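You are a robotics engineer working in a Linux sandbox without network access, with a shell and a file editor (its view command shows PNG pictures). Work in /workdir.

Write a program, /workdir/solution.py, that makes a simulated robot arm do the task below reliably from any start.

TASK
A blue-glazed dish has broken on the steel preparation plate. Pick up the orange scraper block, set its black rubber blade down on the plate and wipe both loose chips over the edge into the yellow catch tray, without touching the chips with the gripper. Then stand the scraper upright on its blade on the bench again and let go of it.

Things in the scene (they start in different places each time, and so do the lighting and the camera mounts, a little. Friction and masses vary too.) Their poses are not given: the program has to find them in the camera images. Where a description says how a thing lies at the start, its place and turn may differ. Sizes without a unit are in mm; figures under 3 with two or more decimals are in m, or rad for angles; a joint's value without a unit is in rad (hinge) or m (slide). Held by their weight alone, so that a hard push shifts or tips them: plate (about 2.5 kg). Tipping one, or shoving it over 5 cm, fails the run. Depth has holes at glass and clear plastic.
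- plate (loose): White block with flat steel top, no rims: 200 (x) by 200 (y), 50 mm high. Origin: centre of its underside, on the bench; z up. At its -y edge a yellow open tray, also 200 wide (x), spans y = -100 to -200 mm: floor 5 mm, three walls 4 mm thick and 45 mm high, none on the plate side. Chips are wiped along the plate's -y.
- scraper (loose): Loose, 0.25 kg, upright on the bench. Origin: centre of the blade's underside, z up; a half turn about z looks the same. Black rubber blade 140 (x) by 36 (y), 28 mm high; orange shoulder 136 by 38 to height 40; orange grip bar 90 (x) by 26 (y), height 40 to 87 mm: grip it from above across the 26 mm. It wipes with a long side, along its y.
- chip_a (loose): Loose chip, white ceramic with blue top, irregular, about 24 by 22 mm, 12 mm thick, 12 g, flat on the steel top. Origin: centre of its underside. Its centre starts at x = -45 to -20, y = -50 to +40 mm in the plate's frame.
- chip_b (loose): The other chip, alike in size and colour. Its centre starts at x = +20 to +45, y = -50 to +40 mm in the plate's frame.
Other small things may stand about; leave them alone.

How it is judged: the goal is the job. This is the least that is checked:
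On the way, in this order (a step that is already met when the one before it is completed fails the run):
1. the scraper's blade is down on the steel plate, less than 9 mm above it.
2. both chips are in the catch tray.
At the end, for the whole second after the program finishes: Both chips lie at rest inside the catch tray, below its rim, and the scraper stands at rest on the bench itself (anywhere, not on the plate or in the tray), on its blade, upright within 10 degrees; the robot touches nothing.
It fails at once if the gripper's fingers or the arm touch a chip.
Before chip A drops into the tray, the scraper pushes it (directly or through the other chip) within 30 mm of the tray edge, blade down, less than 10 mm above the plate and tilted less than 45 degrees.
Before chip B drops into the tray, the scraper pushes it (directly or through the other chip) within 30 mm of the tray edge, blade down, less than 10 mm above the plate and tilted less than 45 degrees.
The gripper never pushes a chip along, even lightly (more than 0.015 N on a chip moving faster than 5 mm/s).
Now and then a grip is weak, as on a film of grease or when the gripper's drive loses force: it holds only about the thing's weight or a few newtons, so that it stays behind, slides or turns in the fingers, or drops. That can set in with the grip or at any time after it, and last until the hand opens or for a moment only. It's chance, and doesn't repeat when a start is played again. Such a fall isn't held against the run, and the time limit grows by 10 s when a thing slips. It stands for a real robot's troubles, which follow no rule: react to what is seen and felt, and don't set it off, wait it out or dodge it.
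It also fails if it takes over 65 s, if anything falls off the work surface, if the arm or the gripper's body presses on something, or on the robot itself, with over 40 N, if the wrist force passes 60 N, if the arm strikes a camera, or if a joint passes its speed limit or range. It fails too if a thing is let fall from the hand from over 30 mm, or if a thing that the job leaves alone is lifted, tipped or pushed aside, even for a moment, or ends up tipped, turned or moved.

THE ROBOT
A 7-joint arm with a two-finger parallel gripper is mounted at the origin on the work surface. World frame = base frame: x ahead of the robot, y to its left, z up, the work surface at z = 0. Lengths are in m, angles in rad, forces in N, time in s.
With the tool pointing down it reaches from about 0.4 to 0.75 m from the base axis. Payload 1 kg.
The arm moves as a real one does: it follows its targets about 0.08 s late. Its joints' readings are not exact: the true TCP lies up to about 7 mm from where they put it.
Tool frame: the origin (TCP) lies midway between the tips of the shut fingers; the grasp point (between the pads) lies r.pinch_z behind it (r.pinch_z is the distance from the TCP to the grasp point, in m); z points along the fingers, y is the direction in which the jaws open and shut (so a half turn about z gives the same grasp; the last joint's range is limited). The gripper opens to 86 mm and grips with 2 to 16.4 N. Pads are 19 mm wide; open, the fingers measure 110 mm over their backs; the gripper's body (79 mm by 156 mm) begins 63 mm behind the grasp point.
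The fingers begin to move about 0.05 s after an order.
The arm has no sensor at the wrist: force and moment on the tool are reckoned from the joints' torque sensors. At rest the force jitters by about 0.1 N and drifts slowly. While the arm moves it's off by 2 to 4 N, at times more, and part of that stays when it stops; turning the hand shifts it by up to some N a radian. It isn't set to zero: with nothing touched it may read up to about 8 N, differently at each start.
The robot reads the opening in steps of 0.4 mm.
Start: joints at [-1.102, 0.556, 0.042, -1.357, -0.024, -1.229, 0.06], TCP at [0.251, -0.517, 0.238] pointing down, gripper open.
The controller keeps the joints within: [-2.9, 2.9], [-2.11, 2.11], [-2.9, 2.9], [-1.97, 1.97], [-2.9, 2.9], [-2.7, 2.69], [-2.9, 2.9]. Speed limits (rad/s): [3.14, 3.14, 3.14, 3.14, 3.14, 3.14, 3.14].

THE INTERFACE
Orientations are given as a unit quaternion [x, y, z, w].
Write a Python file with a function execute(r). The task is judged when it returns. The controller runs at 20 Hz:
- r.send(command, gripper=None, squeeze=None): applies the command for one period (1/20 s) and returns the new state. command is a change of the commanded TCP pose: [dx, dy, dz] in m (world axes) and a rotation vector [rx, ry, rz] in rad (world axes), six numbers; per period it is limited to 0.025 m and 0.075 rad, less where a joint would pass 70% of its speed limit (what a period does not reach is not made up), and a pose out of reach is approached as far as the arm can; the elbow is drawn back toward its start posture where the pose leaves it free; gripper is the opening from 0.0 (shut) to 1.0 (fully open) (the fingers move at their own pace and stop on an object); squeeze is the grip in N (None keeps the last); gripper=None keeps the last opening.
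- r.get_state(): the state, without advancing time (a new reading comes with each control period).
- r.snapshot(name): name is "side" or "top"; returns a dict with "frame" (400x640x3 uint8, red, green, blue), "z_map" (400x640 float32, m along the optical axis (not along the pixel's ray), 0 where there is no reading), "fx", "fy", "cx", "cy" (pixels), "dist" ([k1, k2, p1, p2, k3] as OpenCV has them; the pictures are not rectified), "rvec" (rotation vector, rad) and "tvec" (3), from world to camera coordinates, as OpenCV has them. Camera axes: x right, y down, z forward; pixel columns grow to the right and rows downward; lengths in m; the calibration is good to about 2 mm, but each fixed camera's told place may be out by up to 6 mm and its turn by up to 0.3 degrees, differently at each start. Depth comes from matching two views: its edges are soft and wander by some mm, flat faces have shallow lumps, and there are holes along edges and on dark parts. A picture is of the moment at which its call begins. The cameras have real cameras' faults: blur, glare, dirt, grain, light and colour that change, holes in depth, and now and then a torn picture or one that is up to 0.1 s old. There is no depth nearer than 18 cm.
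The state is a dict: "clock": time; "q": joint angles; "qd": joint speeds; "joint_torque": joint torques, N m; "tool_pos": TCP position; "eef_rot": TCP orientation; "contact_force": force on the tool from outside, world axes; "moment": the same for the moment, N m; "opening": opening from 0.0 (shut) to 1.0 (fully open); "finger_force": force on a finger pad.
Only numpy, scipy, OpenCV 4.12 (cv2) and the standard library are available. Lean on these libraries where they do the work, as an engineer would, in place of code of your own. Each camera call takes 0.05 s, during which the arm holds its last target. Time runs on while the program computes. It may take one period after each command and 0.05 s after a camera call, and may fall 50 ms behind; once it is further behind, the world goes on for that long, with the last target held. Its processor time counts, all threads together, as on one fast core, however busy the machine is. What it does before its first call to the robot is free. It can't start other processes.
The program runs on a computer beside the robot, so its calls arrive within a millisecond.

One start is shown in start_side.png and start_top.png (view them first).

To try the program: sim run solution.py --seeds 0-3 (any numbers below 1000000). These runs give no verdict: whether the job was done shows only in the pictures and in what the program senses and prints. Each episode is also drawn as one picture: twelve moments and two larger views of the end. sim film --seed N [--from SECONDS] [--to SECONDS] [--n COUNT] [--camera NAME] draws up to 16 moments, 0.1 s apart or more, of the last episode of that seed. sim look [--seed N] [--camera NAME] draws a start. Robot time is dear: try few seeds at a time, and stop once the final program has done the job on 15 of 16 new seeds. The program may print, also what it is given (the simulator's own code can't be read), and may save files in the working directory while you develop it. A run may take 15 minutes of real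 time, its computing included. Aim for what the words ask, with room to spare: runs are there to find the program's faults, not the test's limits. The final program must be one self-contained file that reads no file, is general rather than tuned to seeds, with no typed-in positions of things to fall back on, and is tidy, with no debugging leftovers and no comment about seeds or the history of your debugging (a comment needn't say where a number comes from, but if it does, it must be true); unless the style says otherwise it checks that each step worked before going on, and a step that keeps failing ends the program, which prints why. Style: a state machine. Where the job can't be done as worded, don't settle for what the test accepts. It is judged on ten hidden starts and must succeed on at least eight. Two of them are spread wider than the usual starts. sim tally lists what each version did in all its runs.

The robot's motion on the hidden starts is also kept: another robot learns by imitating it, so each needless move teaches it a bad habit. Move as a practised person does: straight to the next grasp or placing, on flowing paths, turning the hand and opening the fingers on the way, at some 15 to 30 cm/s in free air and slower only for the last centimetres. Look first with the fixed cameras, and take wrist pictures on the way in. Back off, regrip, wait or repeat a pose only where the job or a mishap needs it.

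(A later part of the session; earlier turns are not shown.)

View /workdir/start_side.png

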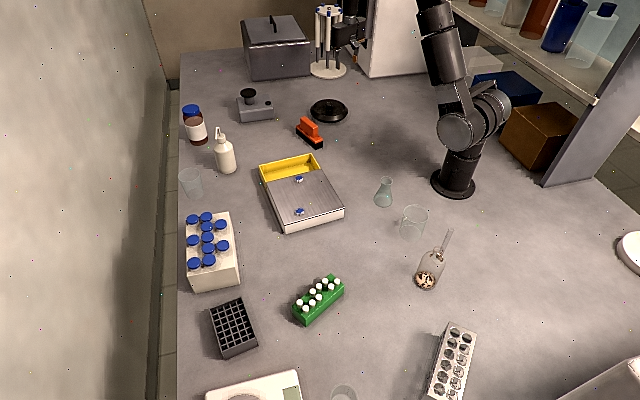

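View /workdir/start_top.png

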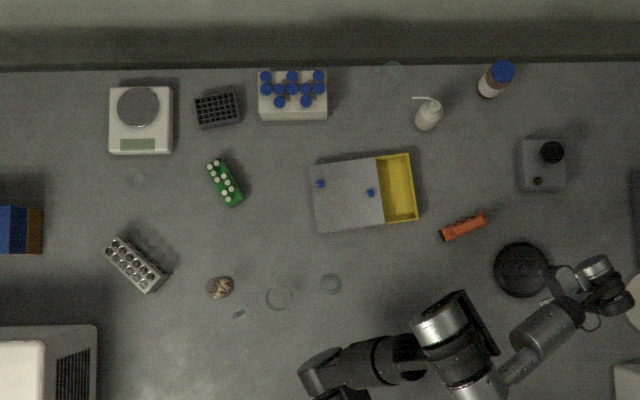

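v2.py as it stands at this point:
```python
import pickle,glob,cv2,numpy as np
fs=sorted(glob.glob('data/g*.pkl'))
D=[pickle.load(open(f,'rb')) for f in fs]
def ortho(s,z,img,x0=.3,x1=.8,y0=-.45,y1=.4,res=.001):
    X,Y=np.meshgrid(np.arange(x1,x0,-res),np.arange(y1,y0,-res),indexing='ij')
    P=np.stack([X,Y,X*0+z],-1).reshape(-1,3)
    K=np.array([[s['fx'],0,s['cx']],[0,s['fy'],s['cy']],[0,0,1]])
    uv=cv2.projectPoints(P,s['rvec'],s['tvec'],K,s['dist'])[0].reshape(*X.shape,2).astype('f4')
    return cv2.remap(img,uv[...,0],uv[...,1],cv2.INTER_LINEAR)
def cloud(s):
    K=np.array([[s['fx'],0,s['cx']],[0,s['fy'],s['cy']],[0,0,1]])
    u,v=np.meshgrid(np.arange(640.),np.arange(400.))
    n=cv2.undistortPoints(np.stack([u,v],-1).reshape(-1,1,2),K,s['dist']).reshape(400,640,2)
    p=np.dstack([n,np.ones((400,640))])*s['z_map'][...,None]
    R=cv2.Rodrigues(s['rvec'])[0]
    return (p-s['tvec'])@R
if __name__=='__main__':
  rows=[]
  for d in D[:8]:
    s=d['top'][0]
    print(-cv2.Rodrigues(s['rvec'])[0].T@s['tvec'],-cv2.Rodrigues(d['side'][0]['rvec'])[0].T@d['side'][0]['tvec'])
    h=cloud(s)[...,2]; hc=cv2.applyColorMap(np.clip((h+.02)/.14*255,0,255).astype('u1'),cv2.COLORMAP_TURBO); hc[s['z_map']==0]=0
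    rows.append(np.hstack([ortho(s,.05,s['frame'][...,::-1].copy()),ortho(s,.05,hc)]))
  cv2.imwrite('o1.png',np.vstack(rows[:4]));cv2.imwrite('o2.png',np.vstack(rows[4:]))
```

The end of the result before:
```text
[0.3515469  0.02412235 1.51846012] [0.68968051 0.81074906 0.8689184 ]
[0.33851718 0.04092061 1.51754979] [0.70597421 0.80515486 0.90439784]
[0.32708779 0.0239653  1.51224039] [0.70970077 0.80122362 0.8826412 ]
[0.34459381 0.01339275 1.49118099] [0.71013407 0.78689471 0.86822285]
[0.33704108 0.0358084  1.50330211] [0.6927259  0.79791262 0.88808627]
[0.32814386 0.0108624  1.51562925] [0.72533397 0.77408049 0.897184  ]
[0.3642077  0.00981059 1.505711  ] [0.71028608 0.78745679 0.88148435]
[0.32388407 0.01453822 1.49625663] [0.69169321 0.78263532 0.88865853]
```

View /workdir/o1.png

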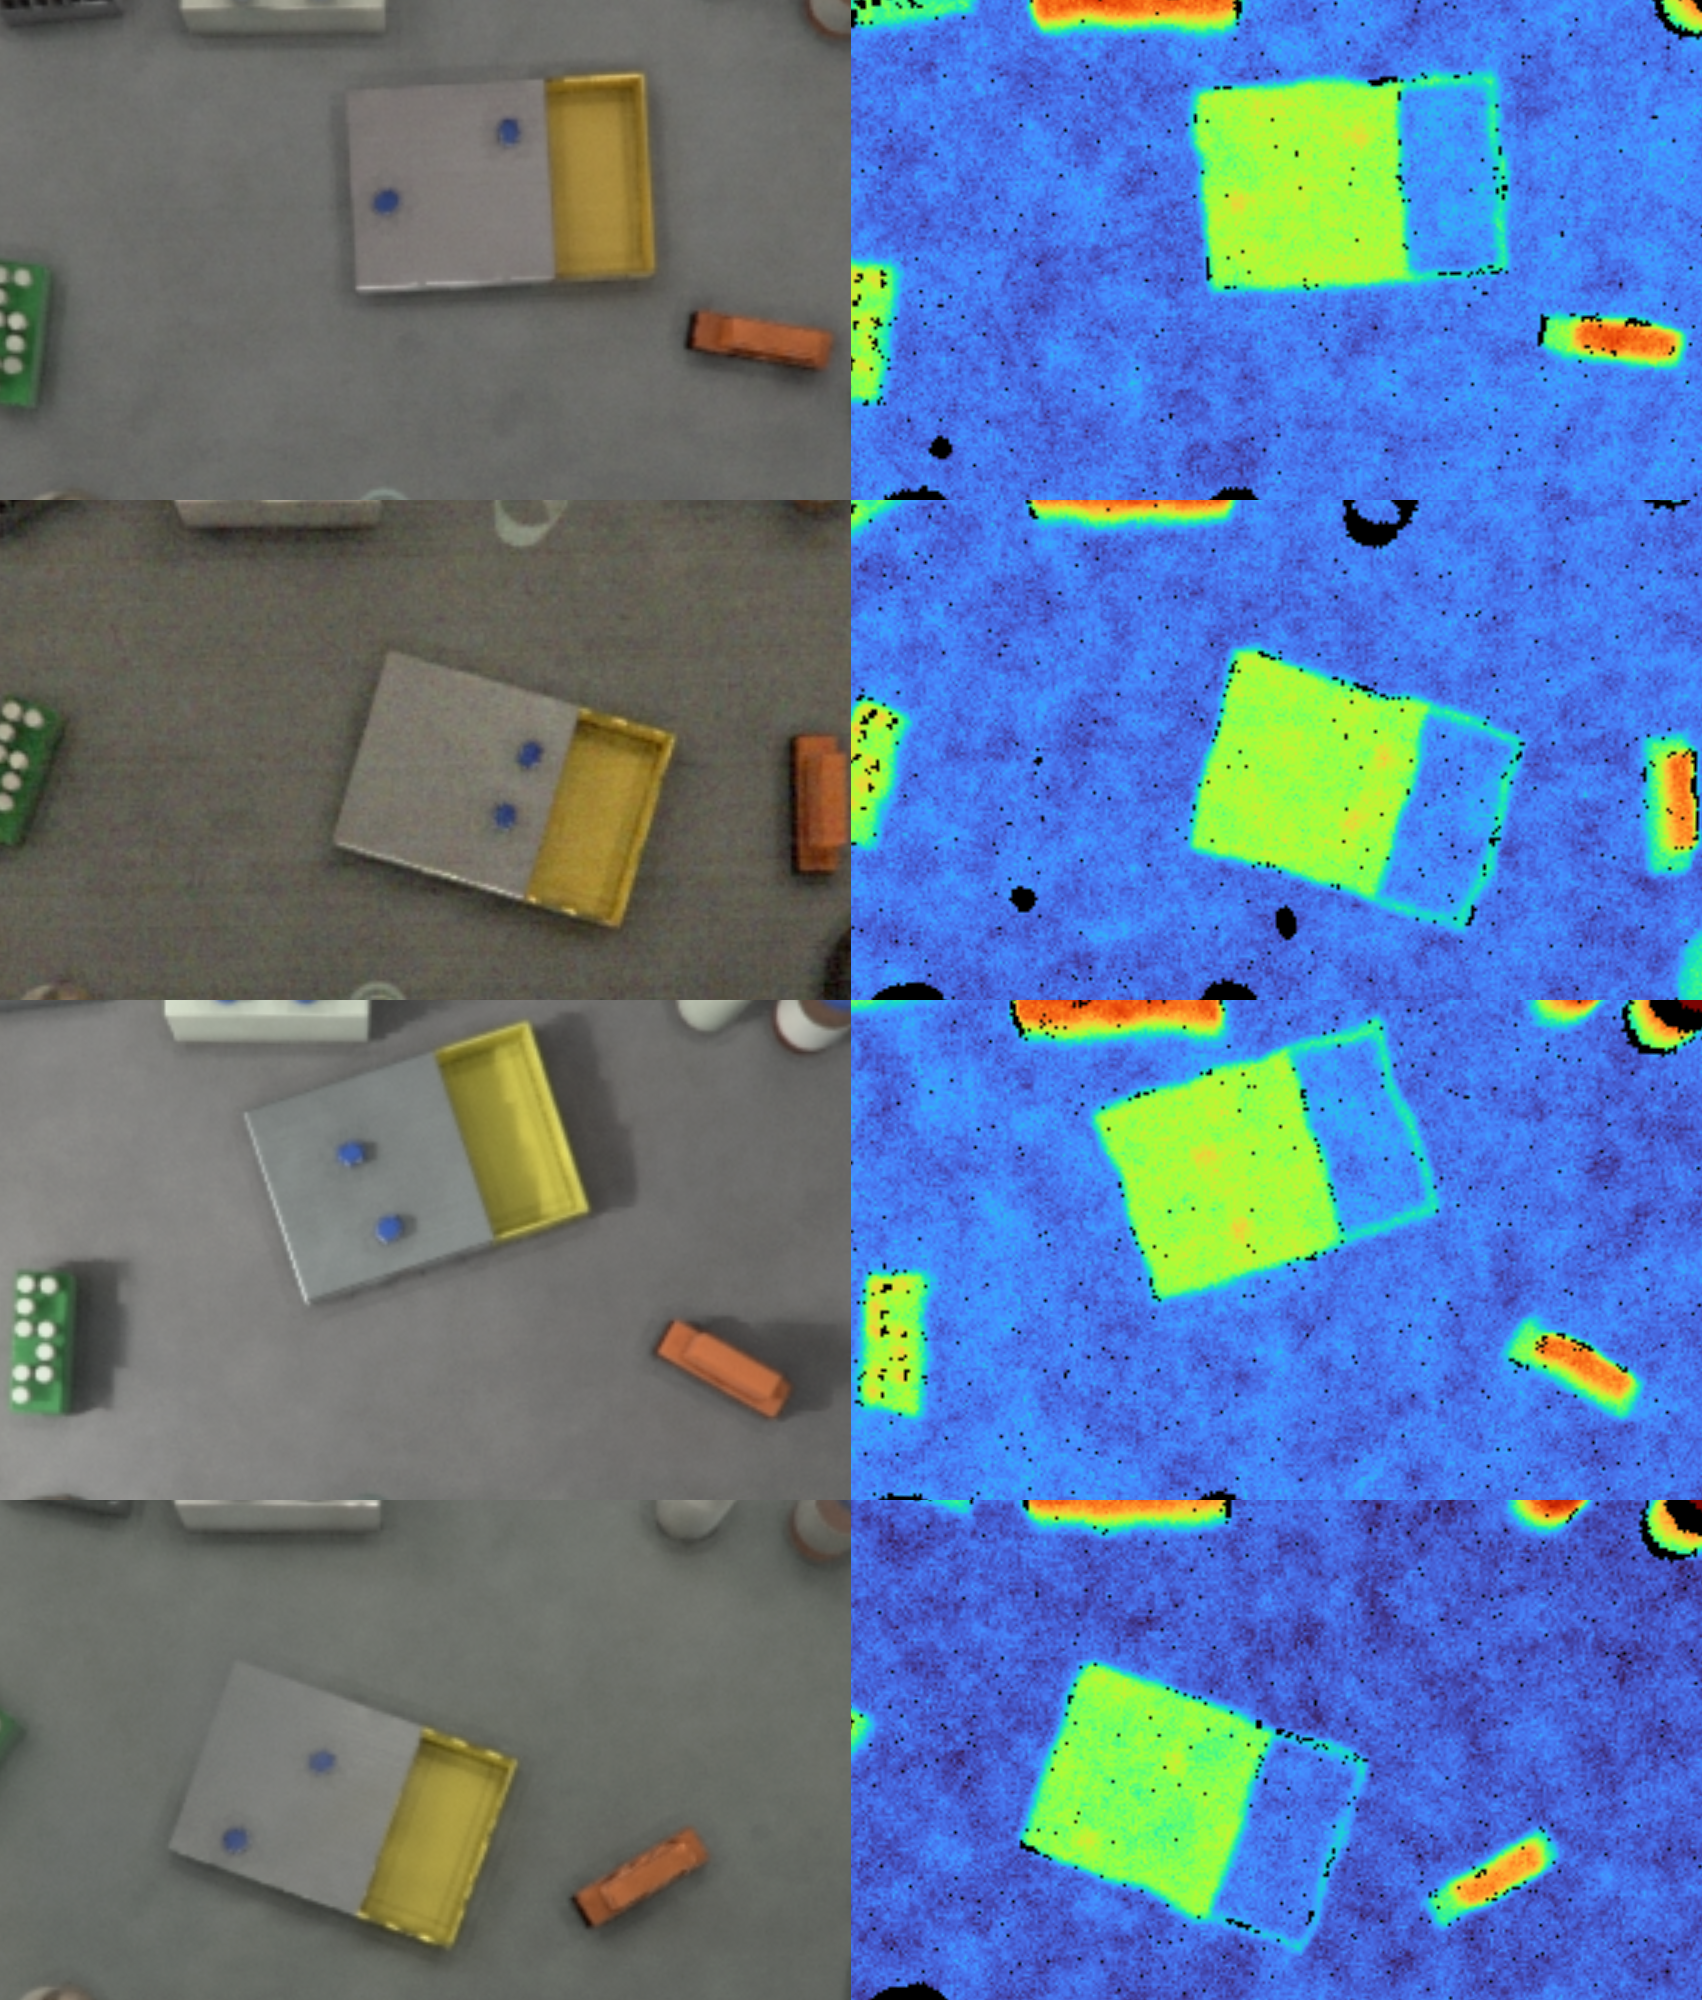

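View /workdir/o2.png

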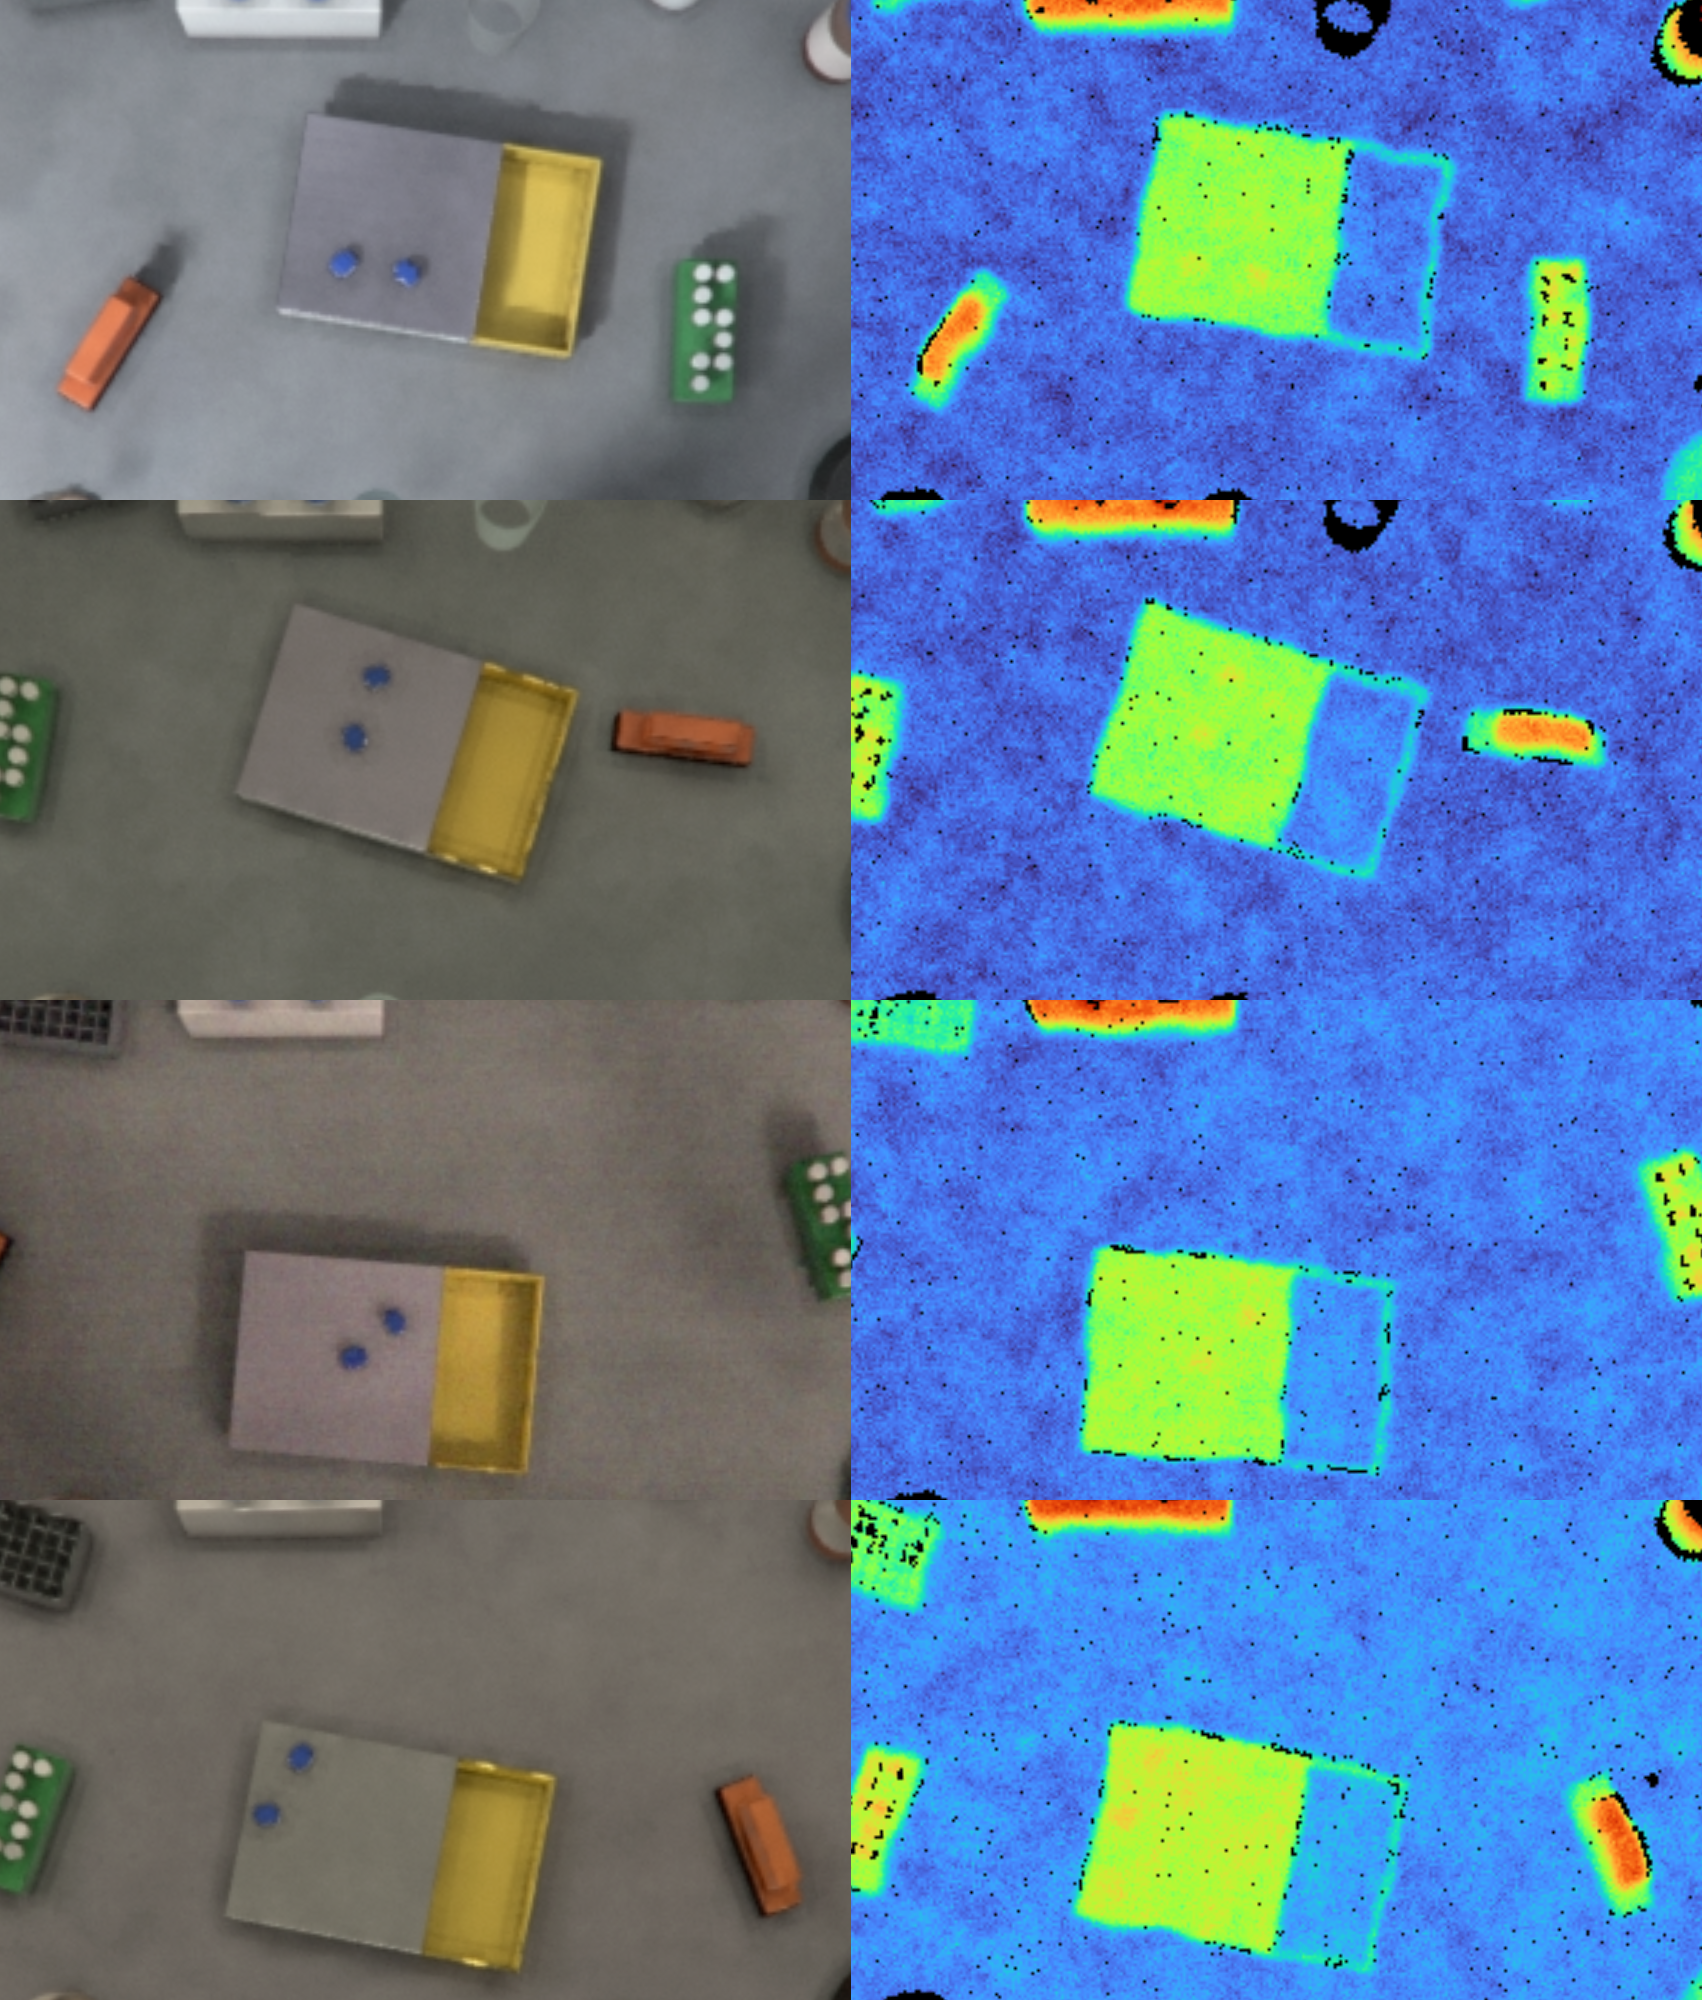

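```bash
cd /workdir; cat > v3.py <<'E'
from v2 import *
np.set_printoptions(precision=2,suppress=True,linewidth=150)
rows=[]
for d in D:
  row=[]
  for n in('top','side'):
    for s in d[n][:2]:
        P=cloud(s); m=(s['z_map']>0)&(abs(P[...,2])<.02)&(P[...,0]>.15)&(P[...,0]<.85)&(abs(P[...,1])<.6)
        p=P[m]
        for i in range(4):
            A=np.c_[p[:,0]-.5,p[:,1],np.ones(len(p))]; c=np.linalg.lstsq(A,p[:,2],rcond=None)[0]; e=p[:,2]-A@c; p=p[abs(e)<2.5*e.std()]
        print(n,np.degrees(c[:2]),round(c[2]*1e3,1),round(e.std()*1e3,1),np.median(s['frame'][m],0),end=' | ')
    print()
    f=cv2.GaussianBlur(s['frame'],(0,0),.8).astype('f4'); g=np.median(s['frame'][m],0); f=f/g*110
    row.append(ortho(s,.05,np.clip(f[...,::-1],0,255).astype('u1'),res=.002,y0=-.6,y1=.55,x0=.2))
    R,G,B=f.transpose(2,0,1); S=f.max(2)+25
    sc=np.dstack([(B-np.maximum(R,G)*.5-R*.5)/S,(G-B)/S,(R-G)/S])
    if n=='side':row.append(ortho(s,.05,np.clip(sc*400,0,255).astype('u1'),res=.002,y0=-.6,y1=.55,x0=.2))
  rows.append(np.hstack(row))
cv2.imwrite('o1.png',np.vstack(rows))
E
python3 v3.py
```

View /workdir/o1.png

```text
top [ 0.03 -0.22] 1.1 4.1 [105. 105. 101.] | top [ 0.06 -0.23] 1.2 4.2 [105. 105. 101.] | 
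side [ 0.07 -0.29] 1.0 2.5 [118. 106.  86.] | side [ 0.09 -0.31] 1.1 2.5 [118. 106.  86.] | 
top [0.15 0.02] 0.2 4.2 [92. 88. 78.] | top [0.16 0.02] 0.2 4.2 [91. 87. 77.] | 
side [0.28 0.13] -3.7 2.6 [122. 115. 116.] | side [0.24 0.09] -3.5 2.7 [122. 115. 116.] | 
top [-0.03  0.29] 1.3 4.3 [117. 116. 113.] | top [-0.05  0.29] 1.2 4.2 [117. 116. 113.] | 
side [-0.13 -0.06] -2.2 2.6 [172. 174. 164.] | side [-0.13 -0.06] -2.0 2.6 [172. 174. 164.] | 
top [-0.03  0.03] -4.4 4.1 [102. 106.  99.] | top [0.   0.04] -4.4 4.0 [102. 106.  99.] | 
side [-0.28  0.13] -0.9 2.5 [125. 125. 113.] | side [-0.3   0.12] -0.8 2.5 [125. 125. 113.] | 
top [ 0.01 -0.03] -2.1 4.1 [130. 134. 138.] | top [-0.03 -0.02] -2.3 4.2 [130. 134. 138.] | 
side [0.06 0.14] 1.6 2.5 [255. 236. 233.] | side [0.04 0.13] 1.5 2.5 [255. 234. 233.] | 
top [-0.08 -0.04] -2.4 4.2 [94. 94. 83.] | top [-0.08 -0.04] -2.4 4.2 [92. 92. 81.] | 
side [-0.11  0.14] -3.4 2.6 [103.  88.  65.] | side [-0.11  0.14] -3.5 2.6 [105.  88.  66.] | 
top [ 0.05 -0.25] 1.3 4.1 [105.  96.  88.] | top [ 0.03 -0.22] 1.3 4.2 [105.  97.  88.] | 
side [ 0.27 -0.07] 1.3 2.5 [72. 69. 60.] | side [ 0.26 -0.04] 1.1 2.5 [69. 66. 59.] | 
top [ 0.13 -0.09] 6.2 4.1 [107. 101.  93.] | top [ 0.16 -0.08] 6.2 4.1 [108. 101.  94.] | 
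side [-0.04 -0.03] -1.2 2.5 [171. 172. 162.] | side [-0.03 -0.02] -1.4 2.6 [171. 172. 162.] |
```

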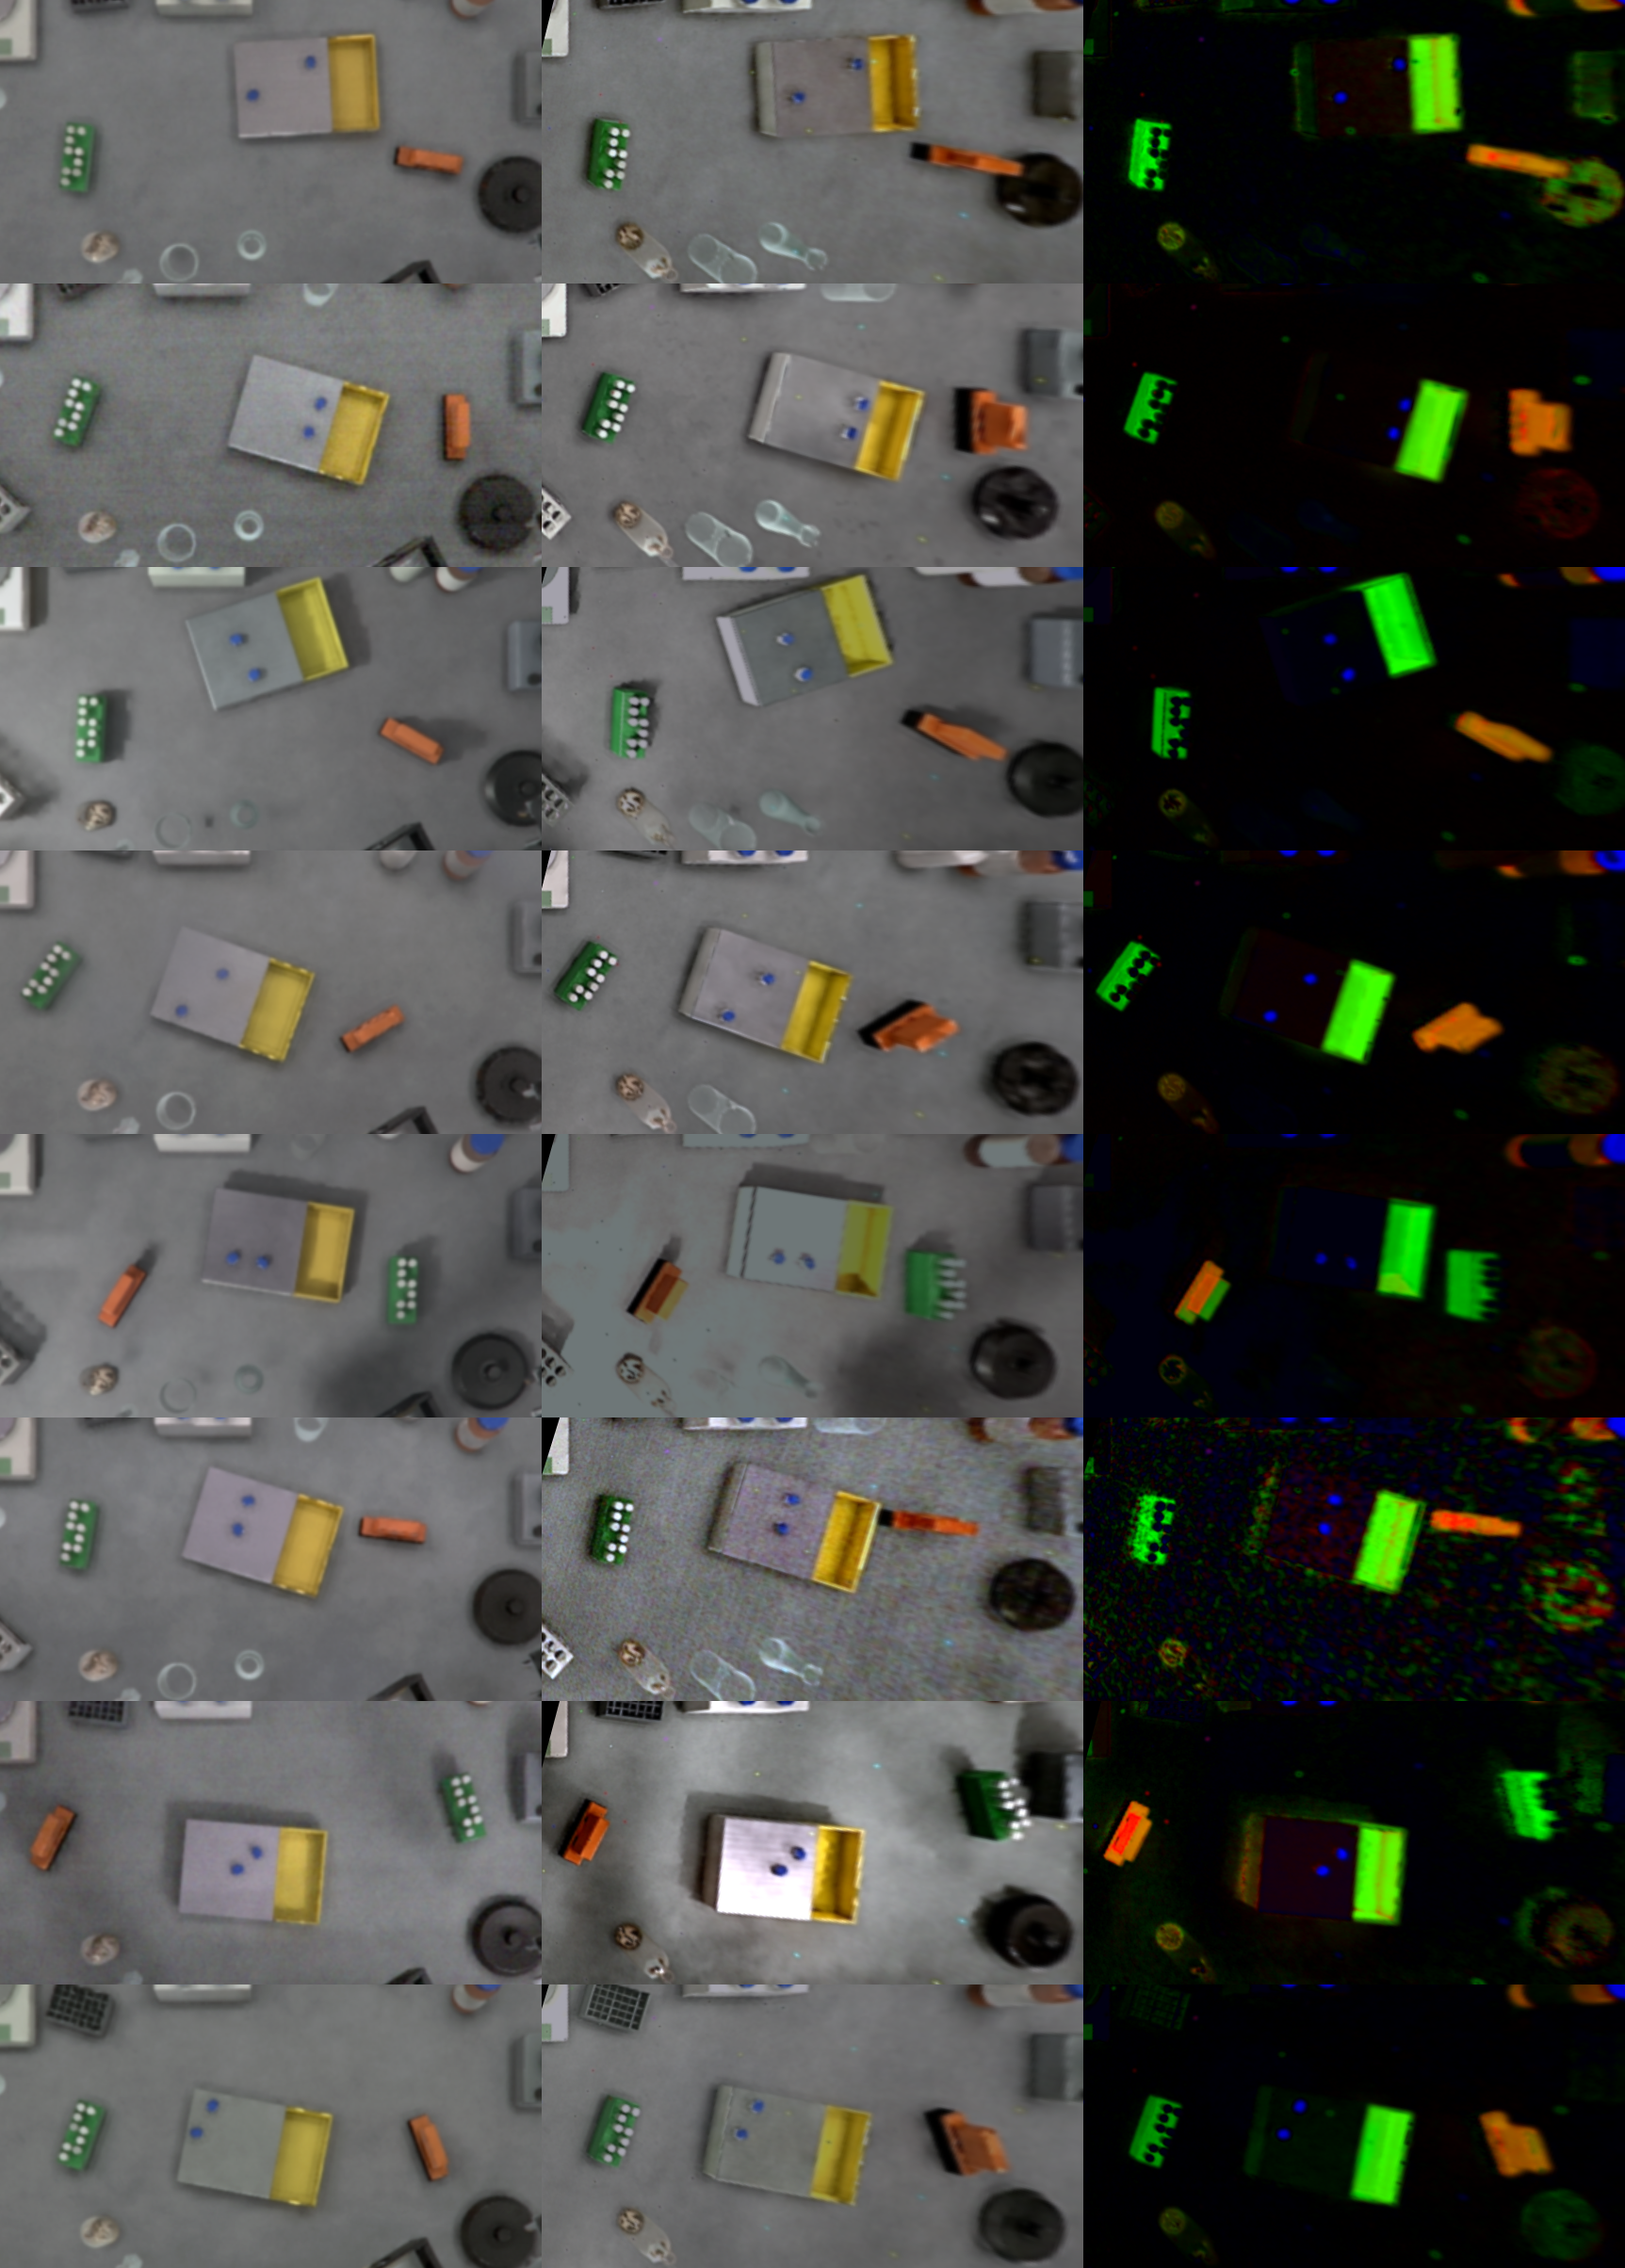

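```bash
cd /workdir; cat > per.py <<'E'
import cv2
import numpy as np
from scipy.optimize import least_squares
from scipy.spatial.transform import Rotation

def box(hx, y0, y1, z0, z1):
    return np.array([[x, y, z] for x in (-hx, hx) for y in (y0, y1) for z in (z0, z1)])
PLATE=box(.1,-.1,.1,0,.05); TRAY=box(.1,-.2,-.1,0,.045)
BLADE=box(.07,-.018,.018,0,.028); SHOULDER=box(.068,-.019,.019,.028,.04); BAR=box(.045,-.013,.013,.04,.087)
def rz(a): return Rotation.from_rotvec([0,0,a]).as_matrix()
class Camera:
    def __init__(self, shot, level=True):
        self.K = np.array([[shot["fx"], 0, shot["cx"]], [0, shot["fy"], shot["cy"]], [0, 0, 1]])
        self.dist = np.asarray(shot["dist"], float)
        self.R = cv2.Rodrigues(np.asarray(shot["rvec"], float))[0]
        self.origin = -self.R.T @ np.ravel(shot["tvec"])
        h, w = shot["z_map"].shape
        uv = np.dstack(np.meshgrid(np.arange(w), np.arange(h))).astype(np.float32)
        xy = cv2.undistortPoints(uv.reshape(-1, 1, 2), self.K, self.dist).reshape(h, w, 2)
        rays = np.dstack([xy, np.ones((h, w), np.float32)])
        p = (rays[::4, ::4] * shot["z_map"][::4, ::4, None]) @ self.R + self.origin
        self.bench = (shot["z_map"][::4, ::4] > 0) & (abs(p[..., 2]) < .02) & (abs(p[..., 0] - .5) < .35) & (abs(p[..., 1]) < .6)
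        p = p[self.bench]
        for _ in range(4):
            A = np.c_[p[:, :2] - self.origin[:2], np.ones(len(p))]
            c = np.linalg.lstsq(A, p[:, 2], rcond=None)[0]
            e = p[:, 2] - A @ c
            p = p[abs(e) < 2.5 * e.std()]
        if level:
            self.R = self.R @ Rotation.from_rotvec([-c[1], c[0], 0]).as_matrix().T
            self.origin[2] -= c[2]
        self.rays = (rays @ self.R).astype(np.float32)
    def project(self, pts):
        return cv2.projectPoints((pts - self.origin) @ self.R.T, np.zeros(3), np.zeros(3), self.K, self.dist)[0][:, 0]
class View:
    def __init__(self, cam, shot):
        self.cam = cam; self.depth = shot["z_map"]
        grey = np.median(shot["frame"][::4, ::4][cam.bench], axis=0)
        f = cv2.GaussianBlur(shot["frame"], (0, 0), .7).astype(np.float32)
        gain = grey.mean() / grey if grey.max() < 235 else np.ones(3)
        r, g, b = (f[..., i] * np.float32(gain[i]) for i in range(3))
        s = np.maximum(np.maximum(r, g), b) + np.float32(.3 * min(grey.mean(), 110))
        self.orange = np.minimum(1.5*(r - g), r - b) / s - np.maximum(0,(g-b)-1.5*(r-g))/s
        self.yellow = (np.minimum(r, g) - b - .5*np.maximum(r - g, 0)) / s
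        self.blue = (b - .5 * (r + g)) / s
    def points(self, v, u):
        return self.cam.origin + self.cam.rays[v, u] * self.depth[v, u][:, None]
    def on_plane(self, v, u, z):
        d = self.cam.rays[v, u]
        return self.cam.origin + d * ((z - self.cam.origin[2]) / d[:, 2])[:, None]
def blobs(mask, least):
    n, lab, st, _ = cv2.connectedComponentsWithStats(mask.astype(np.uint8))
    out=[]
    for i in range(1, n):
        x, y, w, h, a = st[i]
        if a >= least:
            v, u = np.nonzero(lab[y:y+h, x:x+w] == i); out.append((v + y, u + x))
    return out
def cover(cam, pts, uv):
    hull = cv2.convexHull(cam.project(pts).astype(np.float32), returnPoints=False)[:, 0]
    poly = cam.project(pts)[hull]
    e = np.roll(poly, -1, 0) - poly
    n = np.c_[-e[:, 1], e[:, 0]] / (np.linalg.norm(e, axis=1)[:, None] + 1e-9)
    return .5 + .5 * np.tanh((uv @ n.T - (n * poly).sum(1)).min(1) / 1.3)
def window(cam,pts,pad):
    q=cam.project(pts); lo=np.maximum(q.min(0)-pad,0).astype(int); hi=np.minimum(q.max(0)+pad,[639,399]).astype(int)
    u,v=np.meshgrid(np.arange(lo[0],hi[0]+1),np.arange(lo[1],hi[1]+1)); return v.ravel(),u.ravel()
def fit(view,score,x0,parts,hiders=()):
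    place=lambda x,p:p@rz(x[2]).T+[x[0],x[1],0]
    v,u=window(view.cam,place(x0,np.vstack(parts)),7); uv=np.c_[u,v]
    s=score[v,u]; top=np.median(s[s>.17]); seen=np.clip((s/top-.15)/.7,0,1)
    def res(x):
        m=np.max([cover(view.cam,place(x,p),uv) for p in parts],0)
        for p in hiders: m=m*(1-cover(view.cam,place(x,p),uv))
        return m-seen
    o=least_squares(res,x0,method='lm',x_scale=[.01,.01,.1],diff_step=None,xtol=1e-4,ftol=1e-3)
    return o.x,2*o.cost/seen.sum()
def find_plate(view):
    for v,u in sorted(blobs(view.yellow>.17,600),key=lambda b:-len(b[0])):
        p=view.on_plane(v,u,.047)[:,:2]
        c,(w,h),a=cv2.minAreaRect(p.astype('f4')); a=np.radians(a)+(np.pi/2 if w<h else 0)
        if not(.17<max(w,h)<.25 and .07<min(w,h)<.15): continue
        best=[]
        for yaw in (a,a+np.pi):
            o=np.r_[c,0]+rz(yaw)@[0,.15,0]
            vv,uu=window(view.cam,box(.04,-.04,.04,.05,.05)@rz(yaw).T+o,0)
            best.append((np.mean(abs(view.points(vv,uu)[:,2]-.05)<.015),o[0],o[1],(yaw+np.pi)%(2*np.pi)-np.pi))
        return fit(view,view.yellow,max(best)[1:],[TRAY],[PLATE])
def find_scraper(view):
    out=[]
    for v,u in blobs(view.orange>.17,150):
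        P=view.points(v,u)[view.depth[v,u]>0]
        if len(P)<50: continue
        c=np.median(P,0)
        if not(.3<np.hypot(*c[:2])<.85 and c[0]>.1 and .02<c[2]<.1): continue
        e=np.linalg.eigh(np.cov(P[:,:2].T))[1][:,1]
        out.append(fit(view,view.orange,[c[0],c[1],np.arctan2(e[1],e[0])%np.pi],[SHOULDER,BAR]))
    return min(out,key=lambda o:o[1]) if out else None
def find_chips(view,pl):
    out=[]
    for v,u in blobs(view.blue>.15,8):
        p=np.average(view.on_plane(v,u,.062),0,view.blue[v,u]); l=rz(pl[2]).T@(p-[pl[0],pl[1],0])
        if abs(l[:2]).max()<.105: out.append((l[0],l[1],len(v),view.blue[v,u].max()))
    return sorted(out)
E
cat > t1.py <<'E'
from per import *
import pickle,glob,time
np.set_printoptions(precision=1,suppress=True,linewidth=150)
for f in sorted(glob.glob('data/g*.pkl')):
  d=pickle.load(open(f,'rb'))
  for lev in (0,1):
    o=[]
    for n in('top','side'):
        t=time.process_time();c=Camera(d[n][0],lev);t1=time.process_time();v=View(c,d[n][1]);t2=time.process_time()
        pl=find_plate(v);sc=find_scraper(v);ch=find_chips(v,pl[0]);o.append(np.r_[pl[0],sc[0]]*[1e3,1e3,57.3,1e3,1e3,57.3])
        if lev:print('  ',n,o[-1],'%.2f %.2f'%(pl[1],sc[1]),(np.array(ch)*[1e3,1e3,1,100]).ravel(),np.array([t1-t,t2-t1,time.process_time()-t2])*1e3)
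    print(lev,o[0]-o[1])
E
OMP_NUM_THREADS=1 OPENBLAS_NUM_THREADS=1 python3 t1.py
```

```text
0 [ 4.7 -3.8  0.2  3.3  3.4 -0.1]
   top [ 617.6  -45.6    3.3  460.  -357.9   81. ] 0.00 0.01 [-19.1  66.5  55.   41.2  43.6 -59.3  48.   39.2] [45.3  9.2 63.3]
   side [ 614.1  -41.     3.1  458.3 -359.8   80.9] 0.02 0.05 [-15.8  63.6  37.   56.1  46.3 -62.8  28.   49.9] [37.4  7.7 79.5]
1 [ 3.5 -4.6  0.2  1.8  1.8  0.1]
0 [ -4.6 -11.1   0.6  -5.6 -11.7   0.5]
   top [ 523.3  -58.   -16.3  494.6 -420.1    1.4] 0.01 0.03 [-28.3 -55.9  63.   45.1  36.6 -62.5  59.   44.6] [36.2 10.2 69.8]
   side [ 525.1  -53.2  -16.7  498.  -416.5    1.1] 0.01 0.02 [-28.6 -58.9  28.   60.8  35.7 -64.6  33.   54.9] [40.3  8.1 47.9]
1 [-1.9 -4.9  0.4 -3.4 -3.6  0.3]
0 [-1.9  7.   0.3 -4.   8.7  1.7]
   top [ 626.1   22.5   18.1  433.3 -334.7   60.3] 0.00 0.02 [-58.6  -0.3  73.   47.3  23.7  12.8  69.   46.5] [37.6  9.4 54. ]
   side [ 630.3   21.1   17.7  438.4 -337.4   58.5] 0.01 0.05 [-58.9  -5.1  43.   58.7  23.9   8.8  38.   47.7] [36.7  9.3 58.5]
1 [-4.2  1.4  0.4 -5.1  2.7  1.8]
0 [ 5.4 -2.8 -0.3  2.6 -2.9  0.8]
   top [ 513.8  102.5  -19.6  424.8 -245.   120.9] 0.01 0.02 [-70.6  39.6  53.   34.9  31.5 -15.9  43.   30.2] [35.2  8.2 68.3]
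   side [ 512.3  103.7  -19.7  425.1 -243.1  120. ] 0.01 0.01 [-71.2  35.6  53.   55.9  30.5 -17.4  44.   56.6] [37.6  9.7 55.3]
1 [ 1.5 -1.2  0.1 -0.3 -1.9  0.9]
0 [-1.3 -3.2 -0.6 -4.9 -2.4  0.1]
   top [575.6   9.3  -8.8 458.3 295.8 148.3] 0.00 0.01 [-46.8  41.8  76.   46.2 -46.4 -22.2  75.   45.6] [34.   8.1 50.2]
   side [576.2  11.   -8.2 463.1 296.  148.3] 0.02 0.22 [-45.  -25.3  26.   43.5 -44.6  39.   32.   42.5] [32.2  8.4 71.4]
1 [-0.6 -1.8 -0.6 -4.8 -0.2  0. ]
0 [ -1.9  -5.3  -1.1 -10.   -4.3  -0.6]
   top [ 577.8   41.   -17.   567.8 -285.6   82.9] 0.01 0.02 [-14.8   1.6  64.   44.5  49.7  -2.   57.   44.4] [36.4  6.6 60.7]
   side [ 577.5   39.5  -15.9  575.4 -289.3   83.5] 0.03 0.10 [-10.    0.9  55.   64.4  54.1  -2.6  55.   65.2] [30.5  7.6 58.1]
1 [ 0.3  1.5 -1.1 -7.6  3.7 -0.6]
0 [-0.8 -7.2  0.1 -4.6 -9.3  0.5]
   top [441.1  69.9  -4.8 509.9 450.3 153.4] 0.01 0.03 [  0.2 -17.7  70.   47.5  39.2 -55.2  67.   45.7] [40.  10.5 54.1]
   side [439.7  72.6  -4.7 512.8 454.2 153.1] 0.03 0.02 [  1.8 -17.9  46.   60.7  40.4 -55.1  43.   64.7] [34.   7.5 69.6]
1 [ 1.4 -2.7 -0.1 -2.9 -3.9  0.3]
0 [-1.8 -4.  -0.1 -3.5 -1.6 -0.7]
   top [ 459.6   61.   -10.7  451.7 -359.4   20.5] 0.01 0.03 [ 7.2 75.6 59.  45.  69.2 53.1 61.  45.8] [35.1  8.  49. ]
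   side [ 465.5   62.2  -10.7  459.3 -361.9   21.1] 0.01 0.02 [ 7.1 75.1 39.  52.2 70.5 52.  45.  52.8] [38.6  7.2 49.7]
1 [-5.9 -1.2 -0.  -7.6  2.5 -0.6]
```

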